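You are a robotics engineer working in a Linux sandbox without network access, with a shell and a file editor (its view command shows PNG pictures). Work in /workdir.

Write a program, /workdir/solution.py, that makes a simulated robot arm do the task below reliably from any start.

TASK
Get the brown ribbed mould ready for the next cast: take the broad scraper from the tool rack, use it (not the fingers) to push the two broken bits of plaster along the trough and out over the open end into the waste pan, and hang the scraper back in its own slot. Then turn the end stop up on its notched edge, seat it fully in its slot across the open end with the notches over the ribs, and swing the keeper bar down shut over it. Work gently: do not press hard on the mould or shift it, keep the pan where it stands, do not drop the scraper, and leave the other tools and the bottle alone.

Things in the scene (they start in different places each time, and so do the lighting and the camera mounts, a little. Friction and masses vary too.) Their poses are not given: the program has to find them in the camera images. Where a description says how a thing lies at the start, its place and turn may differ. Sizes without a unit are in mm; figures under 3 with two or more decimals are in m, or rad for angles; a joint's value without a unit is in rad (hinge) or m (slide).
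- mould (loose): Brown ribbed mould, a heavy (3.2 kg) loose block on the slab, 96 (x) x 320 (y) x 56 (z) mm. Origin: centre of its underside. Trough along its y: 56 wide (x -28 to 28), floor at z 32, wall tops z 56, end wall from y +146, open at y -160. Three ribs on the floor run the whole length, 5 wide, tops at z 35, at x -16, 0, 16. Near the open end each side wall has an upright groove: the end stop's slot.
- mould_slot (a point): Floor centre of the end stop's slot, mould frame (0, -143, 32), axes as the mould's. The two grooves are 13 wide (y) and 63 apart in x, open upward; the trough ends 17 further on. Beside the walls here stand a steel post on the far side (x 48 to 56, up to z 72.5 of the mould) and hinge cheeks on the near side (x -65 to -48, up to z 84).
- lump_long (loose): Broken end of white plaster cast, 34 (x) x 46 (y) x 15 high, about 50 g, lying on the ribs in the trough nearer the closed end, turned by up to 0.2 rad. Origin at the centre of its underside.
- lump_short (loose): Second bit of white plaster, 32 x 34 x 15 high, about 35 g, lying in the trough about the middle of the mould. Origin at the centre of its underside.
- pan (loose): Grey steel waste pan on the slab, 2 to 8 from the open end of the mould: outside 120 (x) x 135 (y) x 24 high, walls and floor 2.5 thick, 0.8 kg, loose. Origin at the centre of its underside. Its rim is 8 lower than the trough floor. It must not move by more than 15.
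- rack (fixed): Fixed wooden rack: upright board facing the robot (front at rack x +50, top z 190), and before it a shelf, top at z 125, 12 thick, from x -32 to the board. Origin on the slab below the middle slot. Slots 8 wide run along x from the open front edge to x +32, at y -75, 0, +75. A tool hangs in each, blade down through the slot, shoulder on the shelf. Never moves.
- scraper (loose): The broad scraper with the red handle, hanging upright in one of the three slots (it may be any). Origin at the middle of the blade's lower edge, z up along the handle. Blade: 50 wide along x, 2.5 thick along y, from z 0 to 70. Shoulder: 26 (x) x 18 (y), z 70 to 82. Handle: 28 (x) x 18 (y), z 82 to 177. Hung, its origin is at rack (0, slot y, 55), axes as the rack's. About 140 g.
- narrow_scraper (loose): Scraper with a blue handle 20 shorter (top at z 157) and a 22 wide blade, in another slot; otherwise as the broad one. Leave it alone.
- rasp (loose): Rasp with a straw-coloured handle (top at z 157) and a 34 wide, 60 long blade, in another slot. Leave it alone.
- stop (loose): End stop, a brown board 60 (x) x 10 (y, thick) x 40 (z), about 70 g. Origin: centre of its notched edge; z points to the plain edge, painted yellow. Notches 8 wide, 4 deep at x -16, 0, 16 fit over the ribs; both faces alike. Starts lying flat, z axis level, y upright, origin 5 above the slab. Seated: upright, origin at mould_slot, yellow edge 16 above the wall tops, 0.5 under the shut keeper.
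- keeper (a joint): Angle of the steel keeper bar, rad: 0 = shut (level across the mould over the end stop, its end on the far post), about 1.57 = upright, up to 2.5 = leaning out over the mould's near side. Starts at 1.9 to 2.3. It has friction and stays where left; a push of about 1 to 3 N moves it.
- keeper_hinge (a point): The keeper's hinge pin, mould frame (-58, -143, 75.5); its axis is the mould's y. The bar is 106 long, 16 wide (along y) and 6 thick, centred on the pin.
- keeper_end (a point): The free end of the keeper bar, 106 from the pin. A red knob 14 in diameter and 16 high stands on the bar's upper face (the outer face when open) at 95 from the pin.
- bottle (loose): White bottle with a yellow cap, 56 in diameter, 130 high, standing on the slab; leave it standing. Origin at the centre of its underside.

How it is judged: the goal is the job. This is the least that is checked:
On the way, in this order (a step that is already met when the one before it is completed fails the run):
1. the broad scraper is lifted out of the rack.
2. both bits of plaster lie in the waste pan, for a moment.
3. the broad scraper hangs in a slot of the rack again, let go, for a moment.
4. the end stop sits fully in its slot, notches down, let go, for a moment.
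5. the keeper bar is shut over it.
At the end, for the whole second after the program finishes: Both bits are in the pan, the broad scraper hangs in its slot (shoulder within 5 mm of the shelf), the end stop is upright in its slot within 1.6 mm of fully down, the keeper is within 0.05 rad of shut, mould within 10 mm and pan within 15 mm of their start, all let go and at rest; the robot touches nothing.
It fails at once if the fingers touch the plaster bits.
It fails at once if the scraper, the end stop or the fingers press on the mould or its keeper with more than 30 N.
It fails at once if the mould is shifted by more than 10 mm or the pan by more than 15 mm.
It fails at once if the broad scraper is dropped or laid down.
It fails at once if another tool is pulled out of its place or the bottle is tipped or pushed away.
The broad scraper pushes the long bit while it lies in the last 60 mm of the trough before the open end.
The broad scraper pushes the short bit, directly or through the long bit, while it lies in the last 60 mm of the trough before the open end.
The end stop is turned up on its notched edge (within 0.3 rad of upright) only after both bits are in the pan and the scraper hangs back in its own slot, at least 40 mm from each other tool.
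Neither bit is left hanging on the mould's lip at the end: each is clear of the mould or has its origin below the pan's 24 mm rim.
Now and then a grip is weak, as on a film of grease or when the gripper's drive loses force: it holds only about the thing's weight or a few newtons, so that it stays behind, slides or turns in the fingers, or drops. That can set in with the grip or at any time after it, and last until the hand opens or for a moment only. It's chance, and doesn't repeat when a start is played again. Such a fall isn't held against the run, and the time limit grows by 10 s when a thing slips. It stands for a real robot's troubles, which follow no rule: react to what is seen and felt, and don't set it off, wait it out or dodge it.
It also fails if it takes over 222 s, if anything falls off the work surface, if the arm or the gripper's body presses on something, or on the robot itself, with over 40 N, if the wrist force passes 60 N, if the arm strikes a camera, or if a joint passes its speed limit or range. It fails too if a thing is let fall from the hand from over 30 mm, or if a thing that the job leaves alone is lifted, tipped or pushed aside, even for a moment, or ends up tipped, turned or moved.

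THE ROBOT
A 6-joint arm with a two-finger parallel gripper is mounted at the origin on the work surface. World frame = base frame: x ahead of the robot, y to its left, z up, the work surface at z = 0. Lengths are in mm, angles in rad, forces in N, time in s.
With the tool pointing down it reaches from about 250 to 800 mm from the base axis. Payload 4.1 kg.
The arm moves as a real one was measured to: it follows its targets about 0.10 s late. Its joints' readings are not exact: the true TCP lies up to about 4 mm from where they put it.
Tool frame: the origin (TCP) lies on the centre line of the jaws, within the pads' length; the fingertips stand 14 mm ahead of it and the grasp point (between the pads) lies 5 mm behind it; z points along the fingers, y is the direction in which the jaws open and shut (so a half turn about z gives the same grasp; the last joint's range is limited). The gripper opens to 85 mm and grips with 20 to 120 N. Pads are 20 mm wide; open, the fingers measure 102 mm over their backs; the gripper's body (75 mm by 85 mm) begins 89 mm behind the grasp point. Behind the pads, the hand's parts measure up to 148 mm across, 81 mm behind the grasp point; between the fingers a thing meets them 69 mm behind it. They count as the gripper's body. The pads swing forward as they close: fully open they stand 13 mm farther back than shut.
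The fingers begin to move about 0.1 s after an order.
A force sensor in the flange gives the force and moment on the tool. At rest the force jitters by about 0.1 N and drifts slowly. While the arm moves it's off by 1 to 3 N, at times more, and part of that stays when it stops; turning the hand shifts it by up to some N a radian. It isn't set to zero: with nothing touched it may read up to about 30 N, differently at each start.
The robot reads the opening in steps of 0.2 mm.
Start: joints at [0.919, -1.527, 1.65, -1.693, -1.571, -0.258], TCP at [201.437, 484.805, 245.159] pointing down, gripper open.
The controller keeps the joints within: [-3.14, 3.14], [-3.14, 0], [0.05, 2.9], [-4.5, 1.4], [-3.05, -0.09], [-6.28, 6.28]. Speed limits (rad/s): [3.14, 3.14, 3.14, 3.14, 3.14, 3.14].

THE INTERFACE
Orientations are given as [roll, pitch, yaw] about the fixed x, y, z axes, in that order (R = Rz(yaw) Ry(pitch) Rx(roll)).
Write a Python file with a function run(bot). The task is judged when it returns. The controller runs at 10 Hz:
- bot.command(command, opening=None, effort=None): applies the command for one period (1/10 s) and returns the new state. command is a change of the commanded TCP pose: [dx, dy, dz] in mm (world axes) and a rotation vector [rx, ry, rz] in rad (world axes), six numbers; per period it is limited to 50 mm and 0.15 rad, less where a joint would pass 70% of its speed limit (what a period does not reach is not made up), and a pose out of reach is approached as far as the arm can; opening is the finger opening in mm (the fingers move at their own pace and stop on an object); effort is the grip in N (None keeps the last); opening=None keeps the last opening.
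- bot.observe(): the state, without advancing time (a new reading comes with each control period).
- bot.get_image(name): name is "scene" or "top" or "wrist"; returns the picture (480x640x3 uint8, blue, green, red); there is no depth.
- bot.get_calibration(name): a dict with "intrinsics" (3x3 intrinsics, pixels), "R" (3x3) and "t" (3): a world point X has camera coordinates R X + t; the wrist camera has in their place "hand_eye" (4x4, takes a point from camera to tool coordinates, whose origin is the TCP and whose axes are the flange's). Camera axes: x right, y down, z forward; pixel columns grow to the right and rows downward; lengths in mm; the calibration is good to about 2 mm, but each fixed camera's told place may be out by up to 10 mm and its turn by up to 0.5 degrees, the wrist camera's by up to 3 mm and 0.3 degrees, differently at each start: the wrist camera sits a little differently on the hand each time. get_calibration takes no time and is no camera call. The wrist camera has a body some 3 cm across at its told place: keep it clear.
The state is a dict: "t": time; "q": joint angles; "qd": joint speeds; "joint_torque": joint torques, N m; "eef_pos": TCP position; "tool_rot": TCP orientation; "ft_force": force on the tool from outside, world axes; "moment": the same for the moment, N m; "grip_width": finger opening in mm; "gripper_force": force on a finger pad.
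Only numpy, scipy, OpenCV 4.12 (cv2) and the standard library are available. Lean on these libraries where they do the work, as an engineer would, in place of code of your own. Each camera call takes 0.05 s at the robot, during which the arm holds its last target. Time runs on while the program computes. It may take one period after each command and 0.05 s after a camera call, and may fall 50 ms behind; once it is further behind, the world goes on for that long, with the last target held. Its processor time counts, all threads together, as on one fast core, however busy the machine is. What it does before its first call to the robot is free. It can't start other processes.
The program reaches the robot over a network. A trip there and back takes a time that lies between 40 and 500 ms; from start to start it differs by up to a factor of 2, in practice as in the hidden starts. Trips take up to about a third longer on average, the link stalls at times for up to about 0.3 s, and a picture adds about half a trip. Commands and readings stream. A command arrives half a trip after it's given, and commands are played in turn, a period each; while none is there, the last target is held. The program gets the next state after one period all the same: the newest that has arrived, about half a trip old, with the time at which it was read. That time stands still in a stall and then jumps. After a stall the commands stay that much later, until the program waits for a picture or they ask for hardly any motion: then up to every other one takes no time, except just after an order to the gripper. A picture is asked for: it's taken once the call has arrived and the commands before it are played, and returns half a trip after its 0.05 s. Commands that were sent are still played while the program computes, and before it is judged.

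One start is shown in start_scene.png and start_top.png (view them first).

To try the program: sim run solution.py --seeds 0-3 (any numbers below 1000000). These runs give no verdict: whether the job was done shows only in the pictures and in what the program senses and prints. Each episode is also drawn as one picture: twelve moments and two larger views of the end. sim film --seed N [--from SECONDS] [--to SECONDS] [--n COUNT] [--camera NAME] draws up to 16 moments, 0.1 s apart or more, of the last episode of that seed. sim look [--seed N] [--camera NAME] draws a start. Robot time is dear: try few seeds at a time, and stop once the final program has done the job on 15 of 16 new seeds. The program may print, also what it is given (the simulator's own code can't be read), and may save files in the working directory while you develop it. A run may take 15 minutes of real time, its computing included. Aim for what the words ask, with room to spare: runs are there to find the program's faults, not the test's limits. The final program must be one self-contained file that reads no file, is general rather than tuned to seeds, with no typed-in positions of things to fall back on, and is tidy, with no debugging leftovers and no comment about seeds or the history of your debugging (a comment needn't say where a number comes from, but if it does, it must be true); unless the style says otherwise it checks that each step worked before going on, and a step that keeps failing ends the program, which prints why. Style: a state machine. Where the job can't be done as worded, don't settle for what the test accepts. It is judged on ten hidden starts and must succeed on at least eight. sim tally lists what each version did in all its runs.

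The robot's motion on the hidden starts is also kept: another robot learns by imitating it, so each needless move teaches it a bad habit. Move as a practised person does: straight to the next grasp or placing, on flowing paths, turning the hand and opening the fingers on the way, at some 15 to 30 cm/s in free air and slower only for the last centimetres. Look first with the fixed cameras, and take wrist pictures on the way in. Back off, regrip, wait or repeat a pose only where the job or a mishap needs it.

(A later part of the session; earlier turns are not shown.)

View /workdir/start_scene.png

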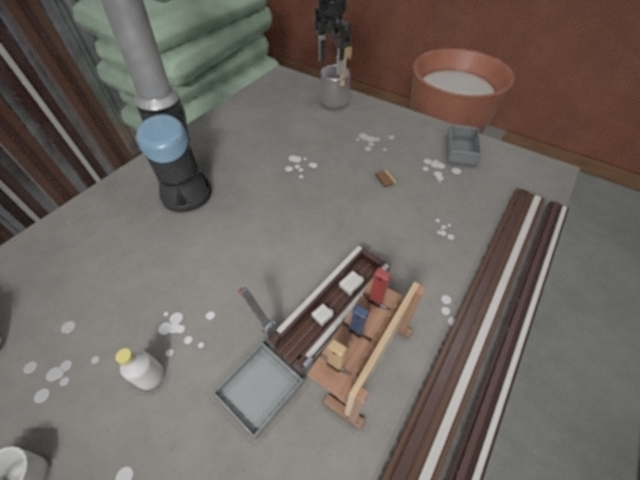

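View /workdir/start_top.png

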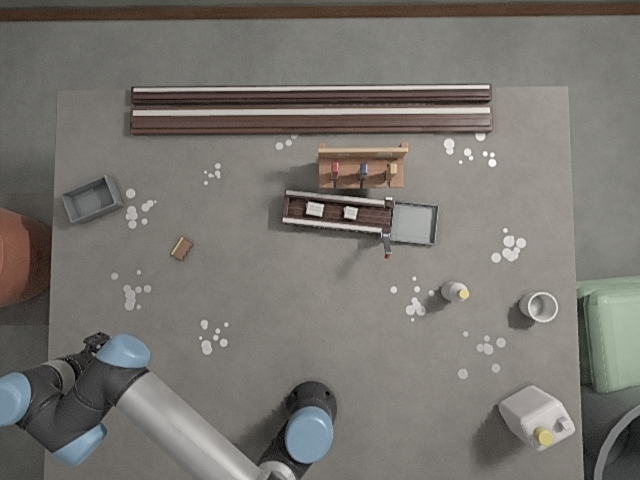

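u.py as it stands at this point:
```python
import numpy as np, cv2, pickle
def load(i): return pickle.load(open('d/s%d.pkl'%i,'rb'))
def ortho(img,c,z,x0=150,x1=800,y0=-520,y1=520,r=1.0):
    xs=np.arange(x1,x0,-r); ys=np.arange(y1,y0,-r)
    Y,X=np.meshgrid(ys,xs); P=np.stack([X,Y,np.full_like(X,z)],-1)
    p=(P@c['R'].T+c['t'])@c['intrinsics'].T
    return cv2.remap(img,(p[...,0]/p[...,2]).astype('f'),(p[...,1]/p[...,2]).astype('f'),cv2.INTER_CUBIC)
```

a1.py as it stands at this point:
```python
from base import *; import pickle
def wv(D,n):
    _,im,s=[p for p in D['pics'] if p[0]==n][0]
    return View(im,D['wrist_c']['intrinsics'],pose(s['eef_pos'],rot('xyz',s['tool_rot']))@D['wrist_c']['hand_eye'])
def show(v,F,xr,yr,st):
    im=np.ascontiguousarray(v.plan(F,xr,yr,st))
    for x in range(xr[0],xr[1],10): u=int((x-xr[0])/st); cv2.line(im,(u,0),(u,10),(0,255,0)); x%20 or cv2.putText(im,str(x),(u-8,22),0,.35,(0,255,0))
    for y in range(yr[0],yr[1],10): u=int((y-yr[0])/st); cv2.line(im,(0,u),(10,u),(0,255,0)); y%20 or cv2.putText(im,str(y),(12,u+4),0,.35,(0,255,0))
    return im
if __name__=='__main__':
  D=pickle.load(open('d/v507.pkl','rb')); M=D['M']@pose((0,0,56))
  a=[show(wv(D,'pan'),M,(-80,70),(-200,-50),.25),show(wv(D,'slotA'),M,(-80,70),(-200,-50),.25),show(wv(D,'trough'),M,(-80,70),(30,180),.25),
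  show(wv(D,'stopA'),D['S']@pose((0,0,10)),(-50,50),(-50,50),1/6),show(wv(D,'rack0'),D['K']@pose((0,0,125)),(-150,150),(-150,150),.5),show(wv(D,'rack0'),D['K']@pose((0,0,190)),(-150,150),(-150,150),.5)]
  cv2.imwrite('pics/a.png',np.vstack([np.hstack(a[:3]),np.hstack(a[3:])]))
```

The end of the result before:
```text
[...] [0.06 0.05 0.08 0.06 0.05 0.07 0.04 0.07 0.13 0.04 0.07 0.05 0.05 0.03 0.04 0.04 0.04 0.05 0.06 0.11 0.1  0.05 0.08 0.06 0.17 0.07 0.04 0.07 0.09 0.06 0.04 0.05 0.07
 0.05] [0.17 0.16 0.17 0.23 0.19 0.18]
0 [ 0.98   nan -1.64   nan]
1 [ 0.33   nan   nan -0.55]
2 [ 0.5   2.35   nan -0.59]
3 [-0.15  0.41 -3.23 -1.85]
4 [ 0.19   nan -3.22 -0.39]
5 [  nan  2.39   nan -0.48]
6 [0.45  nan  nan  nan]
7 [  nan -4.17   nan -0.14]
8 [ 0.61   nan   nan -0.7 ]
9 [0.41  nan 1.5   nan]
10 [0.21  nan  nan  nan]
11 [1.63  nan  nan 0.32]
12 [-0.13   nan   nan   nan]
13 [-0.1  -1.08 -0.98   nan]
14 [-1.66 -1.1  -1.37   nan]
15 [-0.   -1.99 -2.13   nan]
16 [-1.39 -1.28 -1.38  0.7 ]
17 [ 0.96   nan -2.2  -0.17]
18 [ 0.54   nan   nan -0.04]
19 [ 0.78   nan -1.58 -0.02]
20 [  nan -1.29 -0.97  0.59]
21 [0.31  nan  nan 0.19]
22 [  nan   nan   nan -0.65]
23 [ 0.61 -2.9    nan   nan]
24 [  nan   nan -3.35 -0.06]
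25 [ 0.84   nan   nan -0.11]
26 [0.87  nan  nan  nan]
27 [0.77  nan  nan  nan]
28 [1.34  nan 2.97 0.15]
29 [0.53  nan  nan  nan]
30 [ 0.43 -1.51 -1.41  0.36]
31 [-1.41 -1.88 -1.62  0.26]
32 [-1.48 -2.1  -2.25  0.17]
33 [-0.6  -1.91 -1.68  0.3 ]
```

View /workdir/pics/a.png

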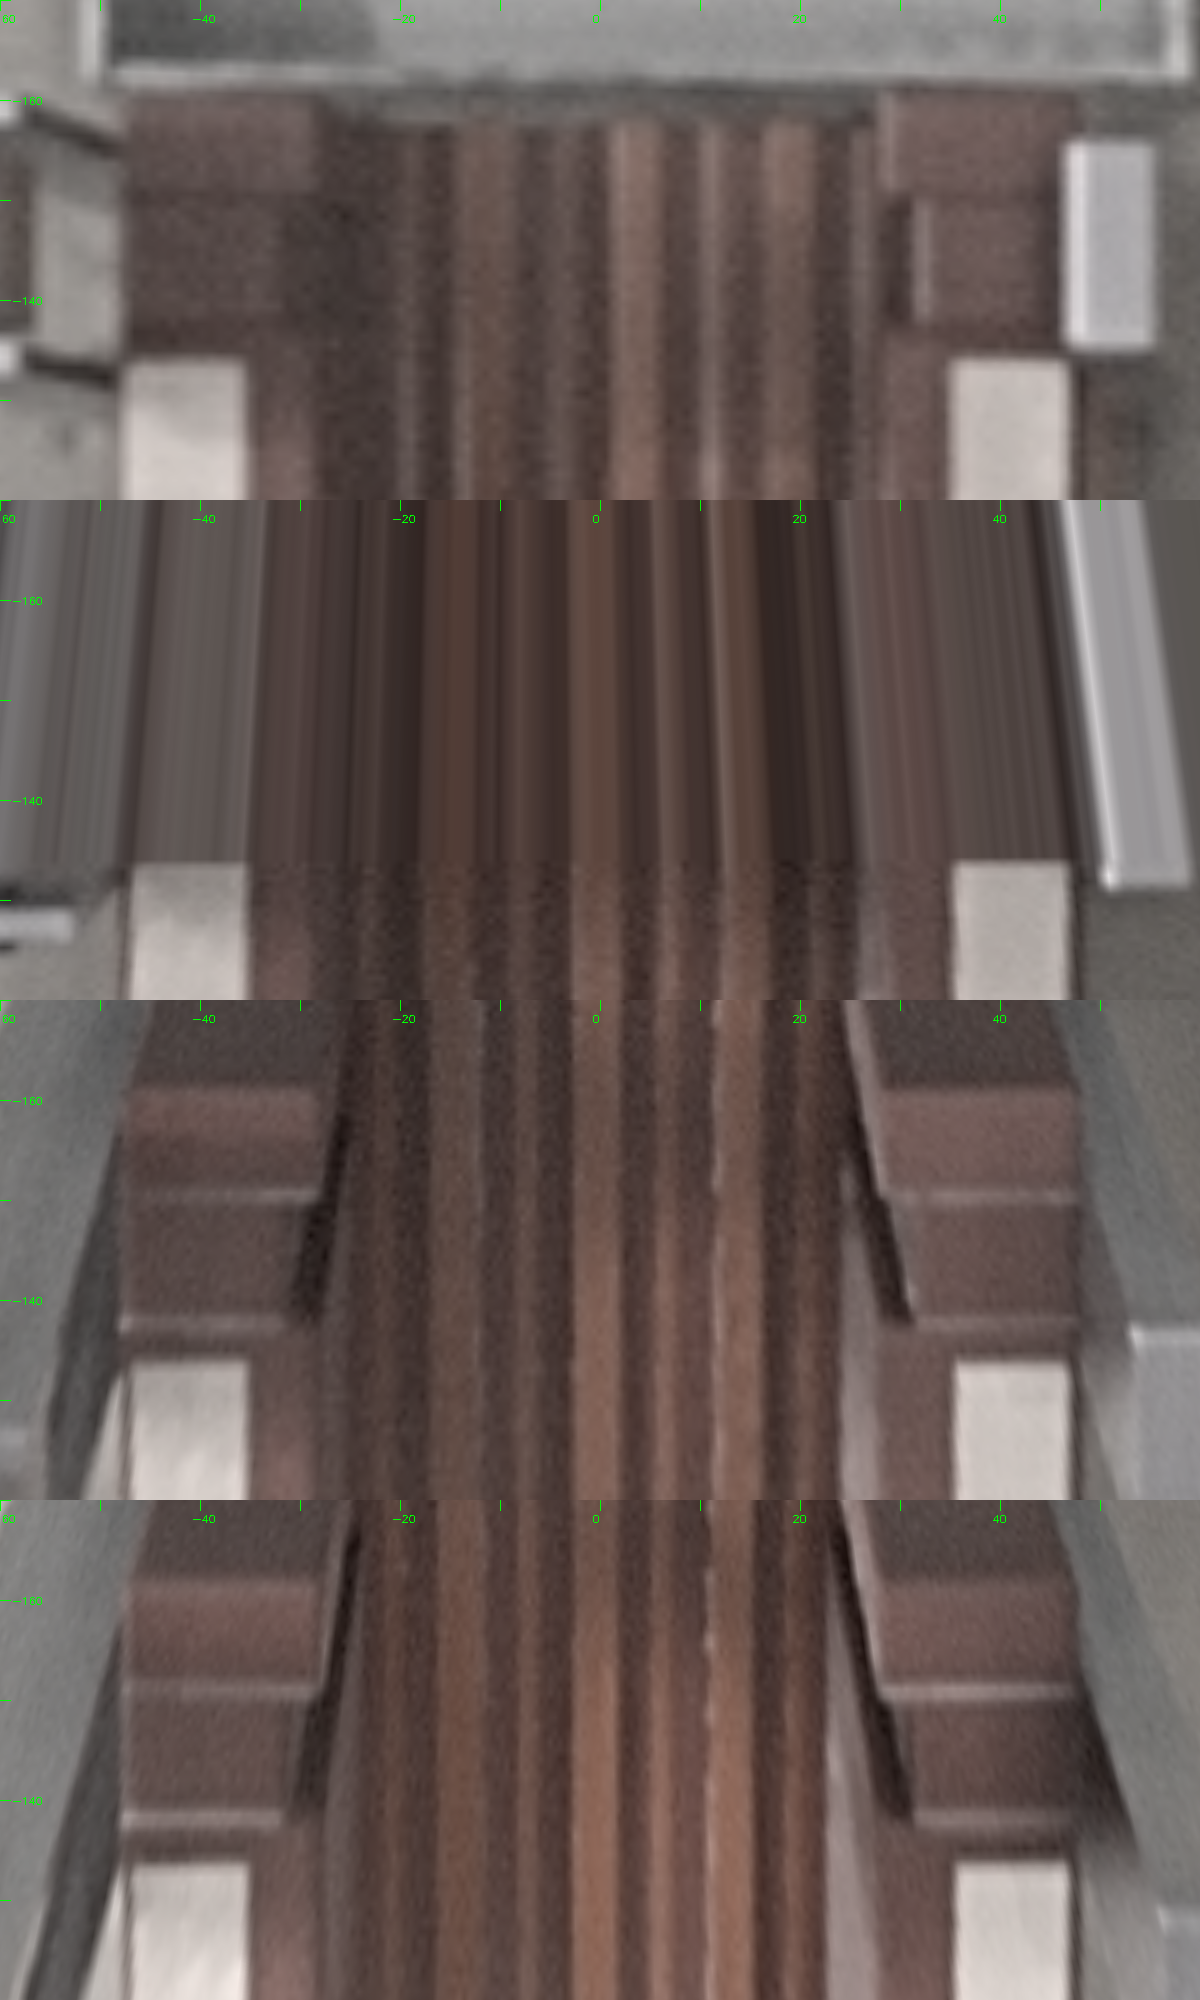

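```bash
cd /workdir; cat > p1.py <<'E'
"""Clear the ribbed mould with the broad scraper, seat its end stop and shut the keeper.

The top camera gives rough places. Wrist pictures refine them by fitting model
edges in one Kalman filter, which also learns the arm's joint offsets and the
camera's mounting. The arm is stiff and the link slow, so things are placed by
sight and the force reading serves as a guard. Units: mm, rad, N, s.
"""
from collections import namedtuple

import cv2
import numpy as np
from numpy.linalg import inv, norm
from scipy.ndimage import gaussian_filter1d
from scipy.spatial.transform import Rotation

cv2.setNumThreads(1)


class Failure(Exception):
    """The job cannot go on; the message says why."""


# ---------------------------------------------------------------- geometry

def frame(x=0.0, y=0.0, z=0.0, rx=0.0, ry=0.0, rz=0.0):
    """Homogeneous transform from a position and a rotation vector."""
    T = np.eye(4)
    T[:3, :3] = cv2.Rodrigues(np.array([rx, ry, rz], float))[0]
    T[:3, 3] = x, y, z
    return T


def coords(T):
    """Position and rotation vector of a transform."""
    return np.r_[T[:3, 3], Rotation.from_matrix(T[:3, :3]).as_rotvec()]


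def apply(T, points):
    return np.asarray(points, float) @ T[:3, :3].T + T[:3, 3]


def raised(T, dz):
    return frame(z=dz) @ T


def at_height(T, z):
    return raised(T, z - T[2, 3])


def between(A, B, share):
    """The pose a share of the way from A to B."""
    return A @ frame(*share * coords(inv(A) @ B))


def placed(T, position):
    """The orientation of T at another position."""
    return frame(*(np.asarray(position) - T[:3, 3])) @ T


def corners(box):
    return np.stack(np.meshgrid(*np.transpose(box)), -1).reshape(-1, 3)


# --------------------------------------------------------------------- arm

PERIOD = 0.1
FAST = 280.0                # mm/s in free air
ACCELERATION = 650.0        # mm/s^2
TURN_RADIUS = 215.0         # mm of path that one radian of turning counts as
LINKS = [frame(a, 0, d, rx=twist) for d, a, twist in (
    (163, 0, np.pi / 2), (0, -425, 0), (0, -392, 0),
    (134, 0, np.pi / 2), (100, 0, -np.pi / 2))] + [frame(z=294, rz=-np.pi / 2)]
BASE = frame(rz=np.pi)
JOINT_RANGE = np.array([[-3.14, -3.14, 0.05, -4.5, -3.05, -6.28],
                        [3.14, 0.0, 2.9, 1.4, -0.09, 6.28]])
JOINT_STEP = 0.19           # rad per period, under the controller's limit
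BACKLASH = np.array([0.6, 0.45, 0.3, 0.6, 0.6, 2.0]) * 1e-3
DOWN = frame(rx=np.pi)      # tool pointing down, jaws along y

Via = namedtuple("Via", "pose speed blend", defaults=(FAST, 40.0))


def link_frames(q):
    frames = [BASE]
    for c, s, link in zip(np.cos(q), np.sin(q), LINKS):
        turn = np.array([[c, -s, 0, 0], [s, c, 0, 0], [0, 0, 1, 0], [0, 0, 0, 1]])
        frames.append(frames[-1] @ turn @ link)
    return np.array(frames)


def forward(q):
    return link_frames(q)[-1]


def inverse(T, q):
    """Joint angles near q that give the tool pose T, or None."""
    for _ in range(12):
        F = link_frames(q)
        error = np.r_[T[:3, 3] - F[-1, :3, 3], coords(T @ inv(F[-1]))[3:]]
        if norm(error[:3]) < 1e-3 and norm(error[3:]) < 1e-5:
            inside = (q > JOINT_RANGE[0] + 0.05) & (q < JOINT_RANGE[1] - 0.05)
            return q if inside.all() else None
        axes = F[:6, :3, 2]
        jacobian = np.c_[np.cross(axes, F[-1, :3, 3] - F[:6, :3, 3]), axes].T
        q = q + np.clip(np.linalg.solve(jacobian, error), -0.4, 0.4)
    return None


def tip_reach(opening):
    """How far the fingertips stand ahead of the TCP."""
    return np.sqrt(57.5 ** 2 - (opening / 2 - 5.7) ** 2) - 43.2


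def hand_boxes(opening):
    """The hand's shape as boxes in the tool frame."""
    w, tip = opening / 2, tip_reach(opening)
    boxes = [((-38, -43, -200), (38, 43, -74))]
    for x, y0, y1, z0, z1 in ((11, w, w + 8.5, tip - 38, tip),
                              (19, w - 2, w + 14, -80, tip - 38),
                              (14, w, w + 32, -80, tip - 44),
                              (14, 0, 62 + w / 4, -104, -72)):
        boxes += [((-x, y0, z0), (x, y1, z1)), ((-x, -y1, z0), (x, -y0, z1))]
    return boxes


def trajectory(start, vias):
    """Poses, one per period, along a path with rounded corners from rest to rest."""
    nodes = []
    for T in [start] + [via.pose for via in vias]:
        turn = Rotation.from_matrix(T[:3, :3]).as_quat() * 2 * TURN_RADIUS
        if nodes and turn @ nodes[-1][3:] < 0:
            turn = -turn
        nodes.append(np.r_[T[:3, 3], turn])
    u = np.linspace(0, 1, 41)[1:, None]
    points, limit = [nodes[0]], [0.0]
    for i, via in enumerate(vias, 1):
        enter = corner = leave = nodes[i]
        next_speed = via.speed
        if i < len(vias):
            enter, leave = (corner + d * min(0.5, via.blend / max(norm(d), 1e-6))
                            for d in (nodes[i - 1] - corner, nodes[i + 1] - corner))
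            next_speed = vias[i].speed
        points += list(points[-1] + u * (enter - points[-1]))
        points += list((1 - u) ** 2 * enter + 2 * u * (1 - u) * corner + u ** 2 * leave)
        limit += [via.speed] * 60 + [next_speed] * 20
    points, limit = np.array(points), np.array(limit)
    keep = np.r_[True, norm(np.diff(points, axis=0), axis=1) > 1e-5]
    points, limit = points[keep], limit[keep]
    if len(points) < 3:
        return [vias[-1].pose]
    d = np.diff(points, axis=0)
    ds = np.maximum(norm(d[:, :3], axis=1), norm(d[:, 3:], axis=1))
    bend = 2 * norm(np.diff(d / ds[:, None], axis=0), axis=1) / (ds[1:] + ds[:-1])
    speed = np.minimum(limit, np.r_[0, np.sqrt(2 * ACCELERATION / (bend + 1e-9)), 0])
    for i in range(len(ds)):
        speed[i + 1] = min(speed[i + 1], np.sqrt(speed[i] ** 2 + 2 * ACCELERATION * ds[i]))
    for i in reversed(range(len(ds))):
        speed[i] = min(speed[i], np.sqrt(speed[i + 1] ** 2 + 2 * ACCELERATION * ds[i]))
    time = np.r_[0, np.cumsum(2 * ds / (speed[1:] + speed[:-1]))]
    ticks = np.linspace(0, time[-1], int(np.ceil(time[-1] / PERIOD)) + 1)[1:]
    samples = np.transpose([np.interp(ticks, time, column) for column in points.T])
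    return [frame(*s[:3], *Rotation.from_quat(s[3:]).as_rotvec()) for s in samples]


class Arm:
    """Moves the true tool pose, allowing for joint offsets and backlash."""

    def __init__(self, bot):
        self.bot = bot
        self.state = bot.observe()
        self.target = np.array(self.state["q"])     # commanded joint angles
        self.slack = self.target.copy()             # the same behind the backlash
        self.offsets = np.zeros(6)
        self.order = (None, None)

    @property
    def pose(self):
        return forward(self.slack + self.offsets)

    @property
    def opening(self):
        return self.state["grip_width"]

    @property
    def force(self):
        return np.array(self.state["ft_force"])

    def set_fingers(self, opening, effort=None):
        """The order goes out with the next command."""
        self.order = (opening, effort)

    def step(self, q):
        """Spend one period on reaching the true joint angles q."""
        target = q - self.offsets + self.target - self.slack
        A, B = forward(self.target), forward(target)
        change = np.r_[B[:3, 3] - A[:3, 3], coords(B @ inv(A))[3:]]
        self.state = self.bot.command(change.tolist(), *self.order)
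        self.order = (None, None)
        self.target = target
        self.slack = np.clip(self.slack, target - BACKLASH, target + BACKLASH)

    def hold(self):
        self.step(self.slack + self.offsets)

    def plan(self, vias):
        """Joint angles for each period of a move, or None if it is out of reach."""
        path = [self.slack + self.offsets]
        for T in trajectory(self.pose, vias):
            q = inverse(T, path[-1])
            if q is None:
                return None
            parts = int(abs(q - path[-1]).max() / JOINT_STEP) + 1
            path += list(np.linspace(path[-1], q, parts + 1)[1:])
        return np.array(path)

    def move(self, *vias, guard=15.0, held=0.0):
        """Follow a path and say whether its end was reached.

        If the force changes by more than guard, the arm goes back along the path
        to just before the contact. It brakes if the opening falls below held.
        """
        path = self.plan(vias)
        if path is None:
            raise Failure("a pose is out of the arm's reach")
        rest = self.force
        for i in range(1, len(path)):
            self.step(path[i])
            if norm(self.force - rest) > guard:
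                felt = norm(path[:i + 1] - self.offsets - self.state["q"], axis=1).argmin()
                self.glide(path[max(felt - 3, 0)])
                return False
            if self.opening < held:
                for q in np.linspace(path[i], path[min(i + 1, len(path) - 1)], 4)[2:]:
                    self.step(q)
                return False
        return True

    def glide(self, q):
        start = self.slack + self.offsets
        for part in np.linspace(start, q, int(abs(q - start).max() / 0.04) + 2)[1:]:
            self.step(part)

    def grip(self, width, effort):
        """Close the fingers; say whether they stopped on something this wide."""
        self.set_fingers(0.0, effort)
        start = self.opening
        for _ in range(25):
            before = self.state
            self.hold()
            still = abs(self.opening - before["grip_width"]) < 0.3
            if self.state["t"] > before["t"] and still and self.opening < start - 1:
                break
        return abs(self.opening - width) < 2.5

    def release(self, opening):
        self.set_fingers(opening)
        clear = min(self.opening + 4, opening - 1)
        for _ in range(20):
            self.hold()
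            if self.opening > clear:
                return
        raise Failure("the fingers do not open")

    def picture(self, name):
        image = self.bot.get_image(name)
        self.state = self.bot.observe()
        return image.astype(np.float32)


# ------------------------------------------------------------------ vision

LIGHT = np.float32([0.114, 0.587, 0.299])   # weights of blue, green and red
WARM = np.float32([-1, 0, 1])
RED = np.float32([1, -2, 1])
YELLOW = np.float32([-1, 1.5, -0.5])

# A straight edge from a to b, across which the tint rises in the direction
# "inward". It is measured at count points and trusted to about sigma pixels.
Edge = namedtuple("Edge", "a b inward tint count sigma")


class View:
    """A picture with its camera's intrinsics and pose."""

    def __init__(self, image, K, pose):
        self.image, self.K, self.pose = image, K, pose

    def project(self, points):
        p = apply(inv(self.pose), points) @ self.K.T
        return p[..., :2] / np.maximum(p[..., 2:], 1.0)

    def sample(self, pixels):
        return cv2.remap(self.image, pixels.astype(np.float32), None, cv2.INTER_LINEAR,
                         borderMode=cv2.BORDER_REPLICATE)

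    def plan(self, plane, xs, ys):
        """The picture laid on a frame's xy plane: a row for each y, a column for each x."""
        X, Y = np.meshgrid(xs, ys)
        return self.sample(self.project(apply(plane, np.dstack([X, Y, 0 * X]))))

    def sees(self, points, solids):
        """Which points are in the picture and behind none of the (pose, box) solids."""
        pixels = self.project(points)
        seen = ((pixels > 6) & (pixels < np.array(self.image.shape[1::-1]) - 6)).all(1)
        for pose, box in solids:
            eye = apply(inv(pose), self.pose[:3, 3])
            rays = apply(inv(pose), points) - eye
            cuts = (np.array(box)[:, None] - eye) / (rays + 1e-9)
            seen &= cuts.min(0).max(1) > np.minimum(cuts.max(0).min(1), 0.99)
        return seen


class Outline:
    """Points along a list of edges."""

    def __init__(self, edges):
        self.edge = np.repeat(np.arange(len(edges)), [e.count for e in edges])
        self.points = np.vstack([np.linspace(e.a, e.b, e.count) for e in edges])
        along = np.array([np.subtract(e.b, e.a) for e in edges], float)
        self.along = (along / norm(along, axis=1, keepdims=True))[self.edge]
        self.inward = np.array([e.inward for e in edges], float)[self.edge]
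        self.tint = np.array([e.tint for e in edges])[self.edge]
        self.sigma = np.array([e.sigma for e in edges])[self.edge]
        self.share = np.array([min(1.0, 2 / e.count) for e in edges])[self.edge]

    def slopes(self, view, pose, reach):
        """Each point's pixel, its edge normal, and the tint's slope along that normal."""
        pixels, ahead, inside = (view.project(apply(pose, self.points + d))
                                 for d in (0, self.along, self.inward))
        tangent = (ahead - pixels) / (norm(ahead - pixels, axis=1, keepdims=True) + 1e-9)
        normal = tangent[:, ::-1] * (-1, 1)
        normal *= np.sign(((inside - pixels) * normal).sum(1, keepdims=True))
        steps = np.arange(-2 * reach - 4, 2 * reach + 5) / 2
        lines = pixels[:, None] + steps[:, None] * normal[:, None]
        colour = np.mean([view.sample(lines + k * tangent[:, None]) for k in range(-2, 3)], 0)
        slope = 2 * gaussian_filter1d(colour, 1.4, axis=1, order=1)[:, 4:-4]
        tinted = (slope * self.tint[:, None]).sum(2)
        plain = norm(slope, axis=2) / np.sqrt(3)
        return pixels, normal, np.where(self.tint.any(1)[:, None], tinted, plain)


class Scene:
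    """Kalman filter over the things' poses and the errors of arm and wrist camera."""

    BLOCKS = ("mount", "joints", "jitter", "hand", "rack", "mould", "scraper", "stop")

    def __init__(self, arm):
        self.arm = arm
        calibration = arm.bot.get_calibration("wrist")
        self.K = np.array(calibration["intrinsics"])
        self.hand_eye = np.array(calibration["hand_eye"])
        self.index = {name: np.arange(6) + 6 * i for i, name in enumerate(self.BLOCKS)}
        self.x = np.zeros(6 * len(self.BLOCKS))
        self.P = np.zeros((len(self.x), len(self.x)))
        self.base, self.in_hand = {}, {}
        self.image = self.q = None
        self.reset("mount", [1.8] * 3 + [0.003] * 3)
        self.reset("joints", [0.002, 0.003, 0.004, 0.004, 0.003, 0.008])
        self.put("hand", np.eye(4), np.zeros(6), in_hand=True)

    def reset(self, name, sigma):
        i = self.index[name]
        self.x[i] = self.P[i] = self.P[:, i] = 0
        self.P[i, i] = np.square(sigma)

    def put(self, name, pose, sigma, in_hand=False):
        """Start a thing afresh at a pose in the world, or in the tool frame."""
        self.base[name], self.in_hand[name] = pose, in_hand
        self.reset(name, sigma)

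    def __getitem__(self, name):
        """A thing's pose: in the tool frame while it is held, else in the world."""
        return self.base[name] @ frame(*self.x[self.index[name]])

    def tool(self):
        return forward(self.q + self.x[self.index["joints"]] + self.x[self.index["jitter"]])

    def world(self, name):
        return self.tool() @ self[name] if self.in_hand[name] else self[name]

    def view(self):
        mount = self.hand_eye @ frame(*self.x[self.index["mount"]])
        return View(self.image, self.K, self.tool() @ mount)

    def eye(self, name):
        """The camera's place in a thing's frame."""
        return apply(inv(self.world(name)), self.view().pose[:3, 3])

    def look(self):
        """Take a wrist picture once the arm has caught up with its target."""
        self.arm.hold()
        self.image, self.q = self.arm.picture("wrist"), self.arm.slack
        self.reset("jitter", [0.00025] * 6)

    def solids(self, but=None):
        shapes = dict(SHAPES, hand=hand_boxes(self.arm.opening))
        return [(pose, box) for name in self.base if name != but
                for pose in [self.world(name)] for box in shapes[name]]

    def jacobian(self, name, points, normal, columns):
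        """The points' pixel positions across their edges, and their derivatives."""
        def across():
            return (self.view().project(apply(self.world(name), points)) * normal).sum(1)
        value, J = across(), np.zeros((len(points), len(self.x)))
        for i in columns:
            if self.P[i, i] > 0:
                self.x[i] += 1e-5
                J[:, i] = (across() - value) / 1e-5
                self.x[i] -= 1e-5
        return value, J

    def search(self, name, outline, seen, grid):
        """Move a thing to the best of a grid of offsets, given as {axis: values}."""
        reach, columns = 60, self.index[name][list(grid)]
        _, normal, slope = outline.slopes(self.view(), self.world(name), reach)
        score = gaussian_filter1d(np.clip(slope, -4, 15), 3, axis=1)
        score[:, [0, -1]] = 0
        J = self.jacobian(name, outline.points, normal, columns)[1][:, columns]
        offsets = np.stack(np.meshgrid(*grid.values()), -1).reshape(-1, len(grid))
        bins = np.clip(np.rint(2 * (J @ offsets.T + reach)), 0, 4 * reach).astype(int)
        total = (seen * np.sqrt(outline.share)) @ np.take_along_axis(score, bins, 1)
        self.x[columns] += offsets[total.argmax()]

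    def fit(self, name, edges, grid=None, need=0.5):
        """Fit a thing's edges to the last picture; keep the result if enough agree."""
        outline, prior = Outline(edges), self.x.copy()
        solids = self.solids(but=name)
        columns = np.concatenate([self.index[k] for k in ("mount", "joints", name)])

        def visible():
            return self.view().sees(apply(self.world(name), outline.points), solids)

        if grid:
            self.search(name, outline, visible(), grid)
        for reach in (5, 3, 2):
            seen = visible()
            _, normal, slope = outline.slopes(self.view(), self.world(name), reach)
            peak = slope[:, 1:-1].argmax(1) + 1
            a, b, c = (slope[np.arange(len(peak)), peak + k] for k in (-1, 0, 1))
            good = seen & (b > 2.0) & (b >= a) & (b >= c)
            gap = np.where(good, (peak + (a - c) / (2 * (a - 2 * b + c) - 1e-9)) / 2 - reach, 0)
            J = self.jacobian(name, outline.points, normal, columns)[1]
            J[:, self.index["jitter"]] = J[:, self.index["joints"]]
            innovation, residual = gap + J @ (self.x - prior), gap
            for scale in (reach, reach / 2, 1, 1):
                trust = 1 / (1 + (residual / (2 * scale * outline.sigma)) ** 2)
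                JW = J.T * good * trust * outline.share / outline.sigma ** 2
                P = np.linalg.solve(np.eye(len(prior)) + self.P @ JW @ J, self.P)
                change = P @ JW @ innovation
                residual = innovation - J @ change
            self.x = prior + change
        agree = good & (abs(residual) < 0.5 + 2 * outline.sigma)
        #DBG self.dbg(name, outline, seen, agree, residual, good, change, P)
        if agree.sum() < max(need * seen.sum(), 8):
            self.x = prior
            return False
        self.P = (P + P.T) / 2
        self.arm.offsets = self.x[self.index["joints"]]
        return True


E
cat > p2.py <<'E'
# -------------------------------------------------------------- the things

ANY = np.zeros(3, np.float32)       # tint of an edge that may have any contrast
HANDLE = ((-14, -9, 82), (14, 9, 177))
SHAPES = {
    "mould": [((-48, -160, 0), (48, 160, 32)), ((-48, -160, 0), (-28, 160, 56)),
              ((28, -160, 0), (48, 160, 56)), ((-48, 146, 0), (48, 160, 56)),
              ((48, -153, 0), (56, -133, 72.5)), ((-65, -156, 0), (-48, -130, 84))],
    "rack": [((-32, -117, 113), (50, 117, 125)), ((50, -118, 0), (75, 118, 190))],
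    "scraper": [HANDLE, ((-13, -9, 70), (13, 9, 82)), ((-25, -1.25, 0), (25, 1.25, 70))],
    "stop": [((-30, -5, 0), (30, 5, 40))],
}
SLOT = frame(0, -143, 32)
HINGE = frame(-58, -143, 75.5)
BAND = 34.5                         # where the stop's yellow paint begins


def finger_edges(opening):
    z, edges = tip_reach(opening), []
    for s in (-1, 1):
        y = s * opening / 2
        back = y + s * 7.15
        edges += [Edge((-7, y, z), (7, y, z), (0, -s, 0), LIGHT, 6, 0.25),
                  Edge((10.4, y + 2 * s, z), (10.4, y + 5 * s, z), (0, 0, 1), LIGHT, 3, 0.35),
                  Edge((10.4, back, z - 4), (10.4, back, z - 28), (0, s, 0), LIGHT, 6, 0.4)]
    return edges


def mould_edges():
    """The white strips on the side walls."""
    z, edges = 56.3, []
    for s in (-1, 1):
        for y0, y1 in ((-129, -70), (-64, 30), (38, 152)):
            edges += [Edge((s * 35.2, y0, z), (s * 35.2, y1, z), (s, 0, 0), LIGHT, 10, 0.12),
                      Edge((s * 46.8, y0, z), (s * 46.8, y1, z), (-s, 0, 0), LIGHT, 4, 0.4)]
        edges += [Edge((s * 38.5, y, z), (s * 43.5, y, z), (0, -np.sign(y), 0), LIGHT, 3, 0.2)
                  for y in (-133.1, 157.5)]
    return edges


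def rack_edges():
    """The shelf's outline and the top of the board."""
    edges = [Edge((50, -105, 190), (50, 105, 190), (1, 0, 0), LIGHT, 14, 0.4)]
    for s in (-1, 1):
        edges += [Edge((-26, s * 117, 125), (28, s * 117, 125), (0, -s, 0), WARM, 8, 0.4),
                  Edge((53, s * 117, 190), (70, s * 117, 190), (0, -s, 0), WARM, 4, 0.4),
                  Edge((-32, s * 20, 125), (-32, s * 55, 125), (1, 0, 0), WARM, 6, 0.4),
                  Edge((-32, s * 95, 125), (-32, s * 112, 125), (1, 0, 0), WARM, 3, 0.4)]
    return edges


def handle_edges(eye):
    """The outline of the scraper's rounded red handle as seen from eye."""
    radius, edges = 3.0, []
    centre, half = np.mean(HANDLE, 0), np.ptp(HANDLE, axis=0) / 2 - radius
    for axis in range(3):
        along, u, v = np.roll(np.eye(3), -axis, 0)
        for m, n in ((u, v), (u, -v), (-u, v), (-u, -v)):
            middle = centre + (m + n) * half
            out = np.cross(along, eye - middle)
            out *= np.sign(out @ (m + n)) / norm(out)
            if min(out @ m, out @ n) >= 0:
                point, span = middle + radius * out, 0.85 * half * along
                count = 14 if axis == 2 else 4
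                edges.append(Edge(point - span, point + span, -out, RED, count, 0.4))
    return edges


def stop_edges(eye):
    """The stop's face turned to eye, with its teeth and its yellow band."""
    y = 5 * np.sign(eye[1])
    top = -y if eye[2] > 40 else y
    edges = [Edge((-24, y, BAND), (24, y, BAND), (0, 0, 1), LIGHT, 10, 0.2),
             Edge((-24, top, 40), (24, top, 40), (0, 0, -1), YELLOW, 10, 0.5)]
    for s in (-1, 1):
        edges += [Edge((s * 30, y, 3), (s * 30, y, 31), (-s, 0, 0), ANY, 10, 0.25),
                  Edge((s * 22.5, y, 0), (s * 27.5, y, 0), (0, 0, 1), ANY, 3, 0.3),
                  Edge((s * 6.5, y, 0), (s * 9.5, y, 0), (0, 0, 1), ANY, 2, 0.3)]
    return edges


def slab_plan(view, z, xs, ys):
    """A plan view at height z, with colours relative to the slab's."""
    image = view.plan(frame(z=z), xs, ys)
    return image / np.median(image[::4, ::4].reshape(-1, 3), 0)


def find_pattern(view, z, patches, turns, warmth, what):
    """Where a pattern of coloured rectangles at height z lies within the arm's reach."""
    def features(image):
        return np.dstack([image @ LIGHT, warmth * (image @ WARM)])

    step = 4.0
    xs, ys = np.arange(200, 880, step), np.arange(-520, 520, step)
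    image = features(slab_plan(view, z, xs, ys))
    half = (np.abs([p[:2] for p in patches]).max((0, 1)) // step + (8, 4)).astype(int)
    grid = step * np.dstack(np.meshgrid(*(np.arange(-h, h + 1) for h in half)))
    found = []
    for turn in turns:
        local = grid @ frame(rz=turn)[:2, :2]
        pattern = np.ones(grid.shape[:2] + (3,), np.float32)
        for low, high, colour in patches:
            pattern[((local >= low) & (local <= high)).all(2)] = colour
        match = cv2.matchTemplate(image, features(pattern), cv2.TM_CCOEFF_NORMED)
        _, score, _, (i, j) = cv2.minMaxLoc(match)
        found.append((score, xs[i + half[0]], ys[j + half[1]], turn))
    score, x, y, turn = max(found)
    #DBG print(what, np.round(max(found), 2))
    if score < 0.3:
        raise Failure(f"the {what} is not to be seen")
    return frame(x, y, rz=turn)


def find_mould(view):
    patches = [((-48, -160), (48, 160), (0.42, 0.43, 0.58)),
               ((-47, -133), (-35, 158), 1.4), ((35, -133), (47, 158), 1.4)]
    return find_pattern(view, 56, patches, np.linspace(-0.44, 0.44, 23), 0.5, "mould")


def find_rack(view):
    patches = [((-32, -117), (60, 117), (0.6, 0.75, 1.05)),
               ((60, -122), (80, 122), (0.9, 1.15, 1.35))]
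    return find_pattern(view, 125, patches, np.linspace(-0.25, 0.25, 11), 4.0, "rack")


def slot_redness(view, rack):
    """How red the handle is in each of the rack's slots, by the slot's y."""
    span = np.arange(-24, 25, 2.0)
    return {y: cv2.blur(view.plan(rack @ frame(0, y, 220), span, span) @ RED, (7, 5)).max()
            for y in (-75, 0, 75)}


def find_flat_stop(view, xs, ys, z=10.0):
    """The pose of the stop if it lies flat in this region with its face at height z."""
    image = slab_plan(view, z, xs, ys)
    warm = cv2.GaussianBlur(image @ WARM, (0, 0), 1)
    count, labels, stats, _ = cv2.connectedComponentsWithStats(np.uint8(warm > 0.17))
    found = []
    for i in range(1, count):
        if not 1500 < stats[i, cv2.CC_STAT_AREA] * (xs[1] - xs[0]) ** 2 < 4200:
            continue
        rows, columns = np.nonzero(labels == i)
        points = np.float32(np.c_[xs[columns], ys[rows]])
        centre, (w, h), angle = cv2.minAreaRect(points)
        turn = np.radians(angle) + (0 if w > h else np.pi / 2)
        yellow = image[rows, columns] @ YELLOW
        if (points - centre) @ (-np.sin(turn), np.cos(turn)) @ (yellow - yellow.mean()) < 0:
            turn += np.pi
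        misfit = np.hypot(max(w, h) - 62, min(w, h) - 43)
        if misfit < 14 and np.percentile(yellow, 95) > 0.12:
            found.append((misfit, *centre, turn))
    #DBG print('stop', np.round(found, 2))
    if not found:
        return None
    _, x, y, turn = min(found)
    return frame(x, y, z - 5, rz=turn) @ frame(y=-20, rx=-np.pi / 2)


def keeper_frame(mould, angle):
    """At the hinge pin, x along the bar and z out of its upper face."""
    return mould @ HINGE @ frame(ry=-angle)


def keeper_angle(view, mould, low, high):
    """The keeper's angle, from its red knob; None if that is not seen in this range."""
    angles = np.arange(low, high, 0.005)
    knob = corners(((92, -4, 8), (98, 4, 15)))
    points = np.array([apply(keeper_frame(mould, a), knob) for a in angles])
    red = (view.sample(view.project(points)) @ RED).mean(1)
    #DBG print('keeper red', red.max(), np.median(red))
    if red.max() < 25:
        return None
    return np.average(angles, weights=np.maximum(red - 0.6 * red.max(), 0))


E
cat > p3.py <<'E'
ON_SLAB = (8, 8, 0, 0, 0, 0.04)
SCRAPER_GRASP = frame(z=127) @ DOWN
ENDS = DOWN @ frame(rz=np.pi / 2)
CORNER_GRASP = frame(0, -4.0, 31.3, rx=np.pi / 4) @ ENDS @ frame(z=-tip_reach(60))
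def run(bot):
    arm=Arm(bot); sc=Scene(arm)
    c=bot.get_calibration('top'); E=np.eye(4); E[:3,:3]=c['R']; E[:3,3]=c['t']
    top=View(arm.picture('top'),c['intrinsics'],inv(E))
    M0,R0=find_mould(top),find_rack(top); red=slot_redness(top,R0); slot=frame(0,max(red,key=red.get),55)
    S0=find_flat_stop(top,np.arange(150,780,2.),np.arange(-600,600,2.)); th=keeper_angle(top,M0,1.5,2.6); print(red,th)
    sc.look(); sc.fit('hand',finger_edges(arm.opening))
    sc.put('rack',R0,ON_SLAB)
    arm.set_fingers(44)
    T=R0@slot@frame(-12,0,210)@DOWN
    arm.move(Via(at_height(between(arm.pose,T,.5),280),blend=200),Via(T))
    g=np.arange(-24,25,1.5)
    sc.look(); sc.fit('rack',rack_edges(),{0:g,1:g,5:np.linspace(-.045,.045,7)})
    sc.put('scraper',sc['rack']@slot,(2,1.5,.3,.01,.01,.03)); sc.fit('scraper',handle_edges(sc.eye('scraper')))
    shift=frame(*(sc['rack']-R0)[:3,3]); sc.put('mould',shift@M0,ON_SLAB); S0=shift@S0
    G=placed(sc['rack']@DOWN,(sc['scraper']@SCRAPER_GRASP)[:3,3])
    print(arm.move(Via(raised(G,62),150,15),Via(G,120)), arm.grip(18,25), arm.state['gripper_force'],arm.opening)
    sc.put('scraper',inv(SCRAPER_GRASP),(.5,.2,10,.004,.05,.004),True)
    T=sc['mould']@frame(-8,128,132)@SCRAPER_GRASP
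    print(arm.move(Via(raised(G,80),200,30),Via(raised(G@frame(-68),80),FAST,15),Via(T),held=12))
    g=np.arange(-15,16,1.5)
    sc.look(); sc.fit('scraper',handle_edges(sc.eye('scraper'))); assert sc.fit('mould',mould_edges(),{0:g,1:g,5:np.linspace(-.05,.05,11)})
    B=lambda y,z: sc['mould']@frame(0,y,z)@SCRAPER_GRASP
    print(arm.move(Via(B(134,75),200,20),Via(B(134,38.5),60,5),Via(B(-90,38.5),100),Via(B(-178,38.5),60,6),Via(B(-178,132),200),guard=8,held=12))
    sc.look(); sc.fit('scraper',handle_edges(sc.eye('scraper'))); sc.fit('mould',mould_edges())
    print(arm.move(Via(raised(G@frame(-68),80),FAST,30),Via(raised(G,80)),held=12))
    sc.look(); sc.fit('scraper',handle_edges(sc.eye('scraper'))); sc.fit('rack',rack_edges())
    G=sc['rack']@slot@SCRAPER_GRASP
    print(arm.move(Via(raised(G,12),120),Via(raised(G,1.5),30),guard=6)); arm.release(44)
    sc.put('scraper',sc['rack']@slot,np.zeros(6))
    T=raised(S0@CORNER_GRASP,25)@frame(z=-30)
    arm.move(Via(raised(G,90),200,25),Via(raised(G@frame(-120),90),FAST,60),Via(raised(T,120),FAST,100)); arm.set_fingers(74); arm.move(Via(T))
    sc.look(); c=apply(S0,(0,0,20)); g=np.arange(-70,70,1.)
    sc.put('stop',find_flat_stop(sc.view(),c[0]+g,c[1]+g),(4,0,4,0,.06,0)); g=np.arange(-5,5.1,.5)
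    assert sc.fit('stop',stop_edges(sc.eye('stop')),{0:g,2:g,4:np.linspace(-.08,.08,9)})
    G=sc['stop']@CORNER_GRASP
    print(arm.move(Via(raised(G,12),120,10),Via(G,40),guard=6),arm.grip(60,40),arm.opening,arm.state['gripper_force'])
    sc.put('stop',inv(CORNER_GRASP),(.3,1,1,.03,.01,.01),True)
    sc.look(); sc.fit('stop',stop_edges(sc.eye('stop')))
    B=lambda z,y=0,x=0: sc['mould']@SLOT@frame(x,y,z)@inv(sc['stop'])
    T=B(70,-10)
    print(arm.move(Via(raised(G,50),200,30),Via(placed(between(G,T,.45),apply(sc['mould'],(-45,200,150))),FAST,100),Via(placed(between(G,T,.85),apply(sc['mould'],(-10,0,150))),FAST,100),Via(T),held=50))
    sc.look(); sc.fit('mould',mould_edges()); assert sc.fit('stop',stop_edges(sc.eye('stop')))
    arm.move(Via(B(28),100)); sc.look(); sc.fit('mould',mould_edges());sc.fit('stop',stop_edges(sc.eye('stop')))
    assert arm.move(Via(B(25.2),20),Via(B(22.5),2),Via(B(1.2),25),guard=4); arm.release(68)
    sc.put('stop',sc['mould']@SLOT,(1,1,2,.03,.02,.02))
    arm.move(Via(arm.pose@frame(z=-30))); sc.look(); sc.fit('mould',mould_edges());sc.fit('stop',stop_edges(sc.eye('stop')))
    def K(a,gap=0):
        F=keeper_frame(sc['mould'],a); r=np.interp(a,[0,.5,1.2,2],[98,95,91,90])
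        T=placed(sc['mould']@frame(ry=-.5)@ENDS,apply(F,(r,0,19)))
        P=np.vstack([np.linspace((0,-7.5,0),(0,7.5,0),31)]+[np.linspace((0,s,0),(0,s,-30),61) for s in(-7.5,7.5)]); P=apply(inv(F)@T,P)
        d=19-P[abs(P[:,0]-95)<7,2].min()+gap
        return frame(*d*F[:3,2])@T@frame(z=-14)
    arm.set_fingers(0,20); T=K(th+.1,8)
    print(arm.move(Via(placed(between(arm.pose,T,.5),apply(sc['mould'],(-20,-175,200))),FAST,50),Via(raised(T,50),FAST,50),Via(T)))
    sc.look(); sc.fit('mould',mould_edges());sc.fit('stop',stop_edges(sc.eye('stop'))); th=keeper_angle(sc.view(),sc['mould'],1.5,2.6); print(th)
    print(arm.move(*[Via(K(a),50 if a>th-.05 else 130) for a in np.linspace(th,.15,16)],Via(K(.03),40),Via(K(.008),8),guard=10))
    print(arm.move(Via(arm.pose@frame(z=-50))))
    sc.look(); sc.fit('mould',mould_edges()); print(keeper_angle(sc.view(),sc['mould'],-.4,.6))
E
cat > dbg.py <<'E'

import pickle, hashlib, traceback
np.set_printoptions(precision=2,suppress=True,linewidth=200)
LOG={'pics':[],'fits':[],'st':[]}
def _dbg(self,name,o,seen,agree,res,good,change,P):
    i=self.index[name]; k=np.array([1,1,1,1e3,1e3,1e3])
    print('  fit %.1f'%self.arm.state['t'],name,'%d/%d'%(agree.sum(),seen.sum()),'d',change[i]*k,'sd',np.sqrt(abs(np.diag(P)[i]))[:3],'res %.2f'%np.median(abs(res[good])) if good.any() else '', 'J',self.x[6:12]*1e3 if name=='mould' else '')
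    LOG['fits'].append((len(LOG['pics'])-1,name,self.view().project(apply(self.world(name),o.points)),seen,agree,res,good,o.edge,self.view().pose,self.world(name)))
Scene.dbg=_dbg
class Spy:
    def __init__(s,b): s.b=b
    def command(s,c,o=None,e=None):
        r=s.b.command(c,o,e); LOG['st'].append((c,o,r)); return r
    def observe(s): return s.b.observe()
    def get_calibration(s,n): LOG[n]=s.b.get_calibration(n); return LOG[n]
    def get_image(s,n):
        im=s.b.get_image(n); LOG['pics'].append((n,im,s.b.observe())); return im
_run=run
def run(bot):
    try: _run(Spy(bot))
    except Exception: print(traceback.format_exc())
    finally:
        h=hashlib.md5(LOG['pics'][0][1].tobytes()).hexdigest()[:6]; print('ID',h); pickle.dump(LOG,open('d/r_%s.pkl'%h,'wb'))
E
cat > mk.sh <<'E'
cat p1.py p2.py p3.py | grep -v '#DBG' > solution.py
cat p1.py p2.py p3.py dbg.py $EXTRA | sed 's/#DBG //' > dev.py
E
cat > go.sh <<'E'
sh mk.sh; sim run dev.py --seeds $1 > run.log; cat run.log >> all.log
awk '/^seed [0-9]+:/{s=$2+0} $1=="ID"{system("mv d/r_"$2".pkl d/r"s".pkl")}' run.log; grep -v -E "^ +ID|drawn" run.log
E
cat > ov.py <<'E'
import pickle,sys,cv2,numpy as np
out=[]
for a in sys.argv[1:]:
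    s,_,sel=a.partition(':'); L=pickle.load(open('d/r%s.pkl'%s,'rb'))
    for k in ([int(x)%len(L['pics']) for x in sel.split(',')] if sel else range(2,len(L['pics']))):
        n,im,st=L['pics'][k]; im=im.copy()
        for f in L['fits']:
            if f[0]==k:
                for p,se,ag in zip(*f[2:5]):
                    if se: cv2.circle(im,tuple(np.rint(p*8).astype(int)),6,(0,255,0) if ag else (255,0,255),-1,cv2.LINE_AA,3)
        cv2.putText(im,'%s:%d t=%.1f'%(s,k,st['t']),(5,18),0,.6,(0,255,255),2); out.append(im)
while len(out)%3: out.append(out[0]*0)
cv2.imwrite('pics/a.png',np.vstack([np.hstack(out[i:i+3]) for i in range(0,len(out),3)]))
E
sh mk.sh; OMP_NUM_THREADS=1 python3 -c "
from dev import *; from u import load; import time
D=pickle.load(open('d/c507.pkl','rb'))
for _,_,s in D['pics'][::4]: print(coords(inv(forward(s['q']))@frame(*s['eef_pos'],*Rotation.from_euler('xyz',s['tool_rot']).as_rotvec()))*[1,1,1,1e3,1e3,1e3])
for i in range(28):
  D=load(i); c=D['top_c']; E=np.eye(4); E[:3,:3]=c['R']; E[:3,3]=c['t']; t=time.time(); top=View(D['top'].astype('f'),c['intrinsics'],inv(E))
  M,R=find_mould(top),find_rack(top); find_flat_stop(top,np.arange(150,780,2.),np.arange(-600,600,2.)); print(np.array(list(slot_redness(top,R).values())),keeper_angle(top,M,1.5,2.6),apply(inv(M)@R,[(-32,-117,0),(-32,117,0)])[:,:2].ravel().round(),round(time.time()-t,2),'@')
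" | tr '\n@' ' \n'
```

```text
[0.   0.   0.53 0.   0.   0.  ] [0.   0.   0.53 0.   0.   0.  ] [-0.   -0.    0.53 -0.   -0.    0.  ] [ 0.    0.    0.53  0.   -0.    0.  ] [ 0.    0.    0.53  0.   -0.    0.  ] mould [  0.57 580.   -56.    -0.16] rack [  0.74 684.   -92.     0.  ] stop [] keeper red 25.042603 2.4977417 [14.6  57.81 14.99] 2.3404846682768246 [  95. -140.   58.   91.] 0.15 
 mould [  0.61 508.    60.     0.2 ] rack [   0.82  664.   -104.      0.  ] stop [] keeper red 36.22473 -0.064941406 [16.82 18.08 60.35] 2.0046978310597465 [  66. -300.  112.  -71.] 0.13 
 mould [  0.66 552.   -32.    -0.2 ] rack [  0.77 660.   -56.     0.  ] stop [] keeper red 19.638794 5.1692505 [53.16 11.31 10.4 ] None [ 102. -123.   56.  106.] 0.13 
 mould [  0.61 540.   -80.     0.04] rack [  0.71 708.   -24.     0.  ] stop [] keeper red 31.925415 1.0358276 [11.81  9.73 52.64] 2.053075701380265 [133. -66. 143. 167.] 0.13 
 mould [  0.61 552.   -36.    -0.2 ] rack [   0.79  660.   -108.      0.  ] stop [] keeper red 24.759521 7.531006 [14.95 13.58 54.63] None [ 112. -170.   66.   59.] 0.13 
 mould [  0.56 532.   -32.    -0.2 ] rack [  0.67 632.   -36.     0.  ] stop [[  4.52 492.15 332.77   6.09]] keeper red 34.621704 5.9691772 [10.18 55.97 10.03] 2.115936653780579 [  91. -105.   44.  124.] 0.13 
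 mould [  0.48 504.   -12.     0.04] rack [  0.71 604.    60.     0.  ] stop [] keeper red 25.955933 6.5234375 [10.21  9.62 51.49] 1.9657120104497865 [ 66. -48.  76. 186.] 0.13 
 mould [  0.58 560.   -12.    -0.16] rack [  0.75 672.    20.     0.  ] stop [] keeper red 19.781982 1.848999 [13.93 56.98 11.51] None [ 93. -71.  55. 160.] 0.13 
 mould [  0.58 508.    16.     0.  ] rack [  0.81 668.     0.     0.  ] stop [[  1.25 465.32 340.21   5.74]] keeper red 30.428467 5.038208 [12.27 53.28 10.35] 2.00971144944185 [ 128. -133.  128.  101.] 0.13 
 mould [  0.57 588.   -40.     0.  ] rack [   0.68  716.   -120.      0.  ] stop [] keeper red 30.343384 1.3008423 [12.41 62.01 12.  ] 2.097065462107796 [  96. -197.   96.   37.] 0.13 
 mould [  0.49 568.   -20.    -0.08] rack [   0.75  648.   -140.      0.  ] stop [] keeper red 30.003418 2.7749023 [16.11 15.68 51.92] 1.9826280801470886 [  67. -232.   48.    1.] 0.13 
 mould [  0.62 528.     8.    -0.16] rack [  0.74 636.     8.     0.  ] stop [] keeper red 24.45044 0.9317627 [60.34 11.49 12.17] None [  94. -103.   56.  128.] 0.13 
 mould [  0.6  528.    64.    -0.04] rack [  0.75 632.   -40.     0.  ] stop [] keeper red 28.371948 -1.2000732 [13.43 13.97 56.25] 2.1344770004730913 [  81. -218.   71.   16.] 0.13 
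 mould [  0.6 572.   72.    0. ] rack [  0.72 664.   -28.     0.  ] stop [] keeper red 29.75415 0.6477661 [12.41 48.83 10.45] 2.193264379829444 [  60. -217.   60.   17.] 0.12 
 mould [  0.62 536.   -64.    -0.04] rack [  0.71 624.    84.     0.  ] stop [] keeper red 39.299805 5.779297 [11.39 12.06 55.64] 2.037449257957338 [ 55.  33.  45. 267.] 0.12 
 mould [  0.6  572.    40.    -0.16] rack [  0.76 708.   -80.     0.  ] stop [] keeper red 32.29602 2.1124268 [12.96 51.02 13.67] 2.0571054028153934 [ 140. -217.  103.   14.] 0.12 
 mould [  0.62 508.    20.     0.08] rack [  0.79 672.   -48.     0.  ] stop [] keeper red 28.768799 1.1309814 [55.52 15.28 15.41] 2.216912433185569 [ 117. -195.  135.   38.] 0.12 
 mould [  0.53 512.   -68.    -0.16] rack [  0.62 612.   -64.     0.  ] stop [] keeper red 22.021484 6.4555664 [12.06 49.79 10.94] None [  85. -101.   48.  130.] 0.12 
 mould [  0.59 532.    32.    -0.12] rack [  0.76 632.   -28.     0.  ] stop [] keeper red 21.888062 -0.6765137 [12.29 53.02  9.76] None [  89. -168.   61.   65.] 0.12 
 mould [  0.61 560.     4.    -0.16] rack [  0.8 676.   -4.    0. ] stop [] keeper red 25.56372 1.3881836 [13.67 53.05 10.79] 2.095174483752671 [ 103. -110.   66.  121.] 0.12 
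 mould [  0.6  520.     4.    -0.04] rack [   0.78  692.   -124.      0.  ] stop [] keeper red 22.12146 3.6322021 [15.67 57.35 14.16] None [ 150. -239.  140.   -5.] 0.12 
 mould [  0.64 572.   -36.    -0.2 ] rack [  0.76 692.    52.     0.  ] stop [] keeper red 25.776367 2.0931396 [12.37 12.51 43.86] 2.030399374018329 [ 92. -11.  46. 218.] 0.12 
 mould [  0.5  520.   -24.     0.08] rack [  0.66 624.   -44.     0.  ] stop [] keeper red 27.669922 4.4901123 [62.09 14.95 15.12] 2.16860548879993 [  61. -142.   80.   91.] 0.13 
 mould [  0.6  564.   -36.    -0.16] rack [  0.72 696.     4.     0.  ] stop [] keeper red 23.530396 4.434082 [55.51 10.56 10.21] None [111. -60.  74. 171.] 0.13 
 mould [  0.58 492.   -52.    -0.2 ] rack [  0.76 688.   -48.     0.  ] stop [] keeper red 33.04956 4.8185425 [12.32 56.22 12.77] 1.8931406548895457 [183. -78. 137. 151.] 0.13 
 mould [  0.57 488.   -88.    -0.08] rack [  0.78 668.   -88.     0.  ] stop [] keeper red 31.809814 5.215149 [14.36 55.46 12.31] 2.11884592874819 [ 157. -105.  138.  128.] 0.13 
 mould [  0.59 472.    12.     0.16] rack [  0.78 608.   -28.     0.  ] stop [] keeper red 27.282104 1.5744019 [11.01 53.41 10.71] 2.179492534763978 [  78. -172.  115.   59.] 0.14 
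 mould [  0.52 544.     8.     0.  ] rack [  0.73 656.    20.     0.  ] stop [] keeper red 25.09668 3.6638184 [15.25 14.29 49.58] 2.2635041380671854 [  80. -105.   80.  129.] 0.14
```

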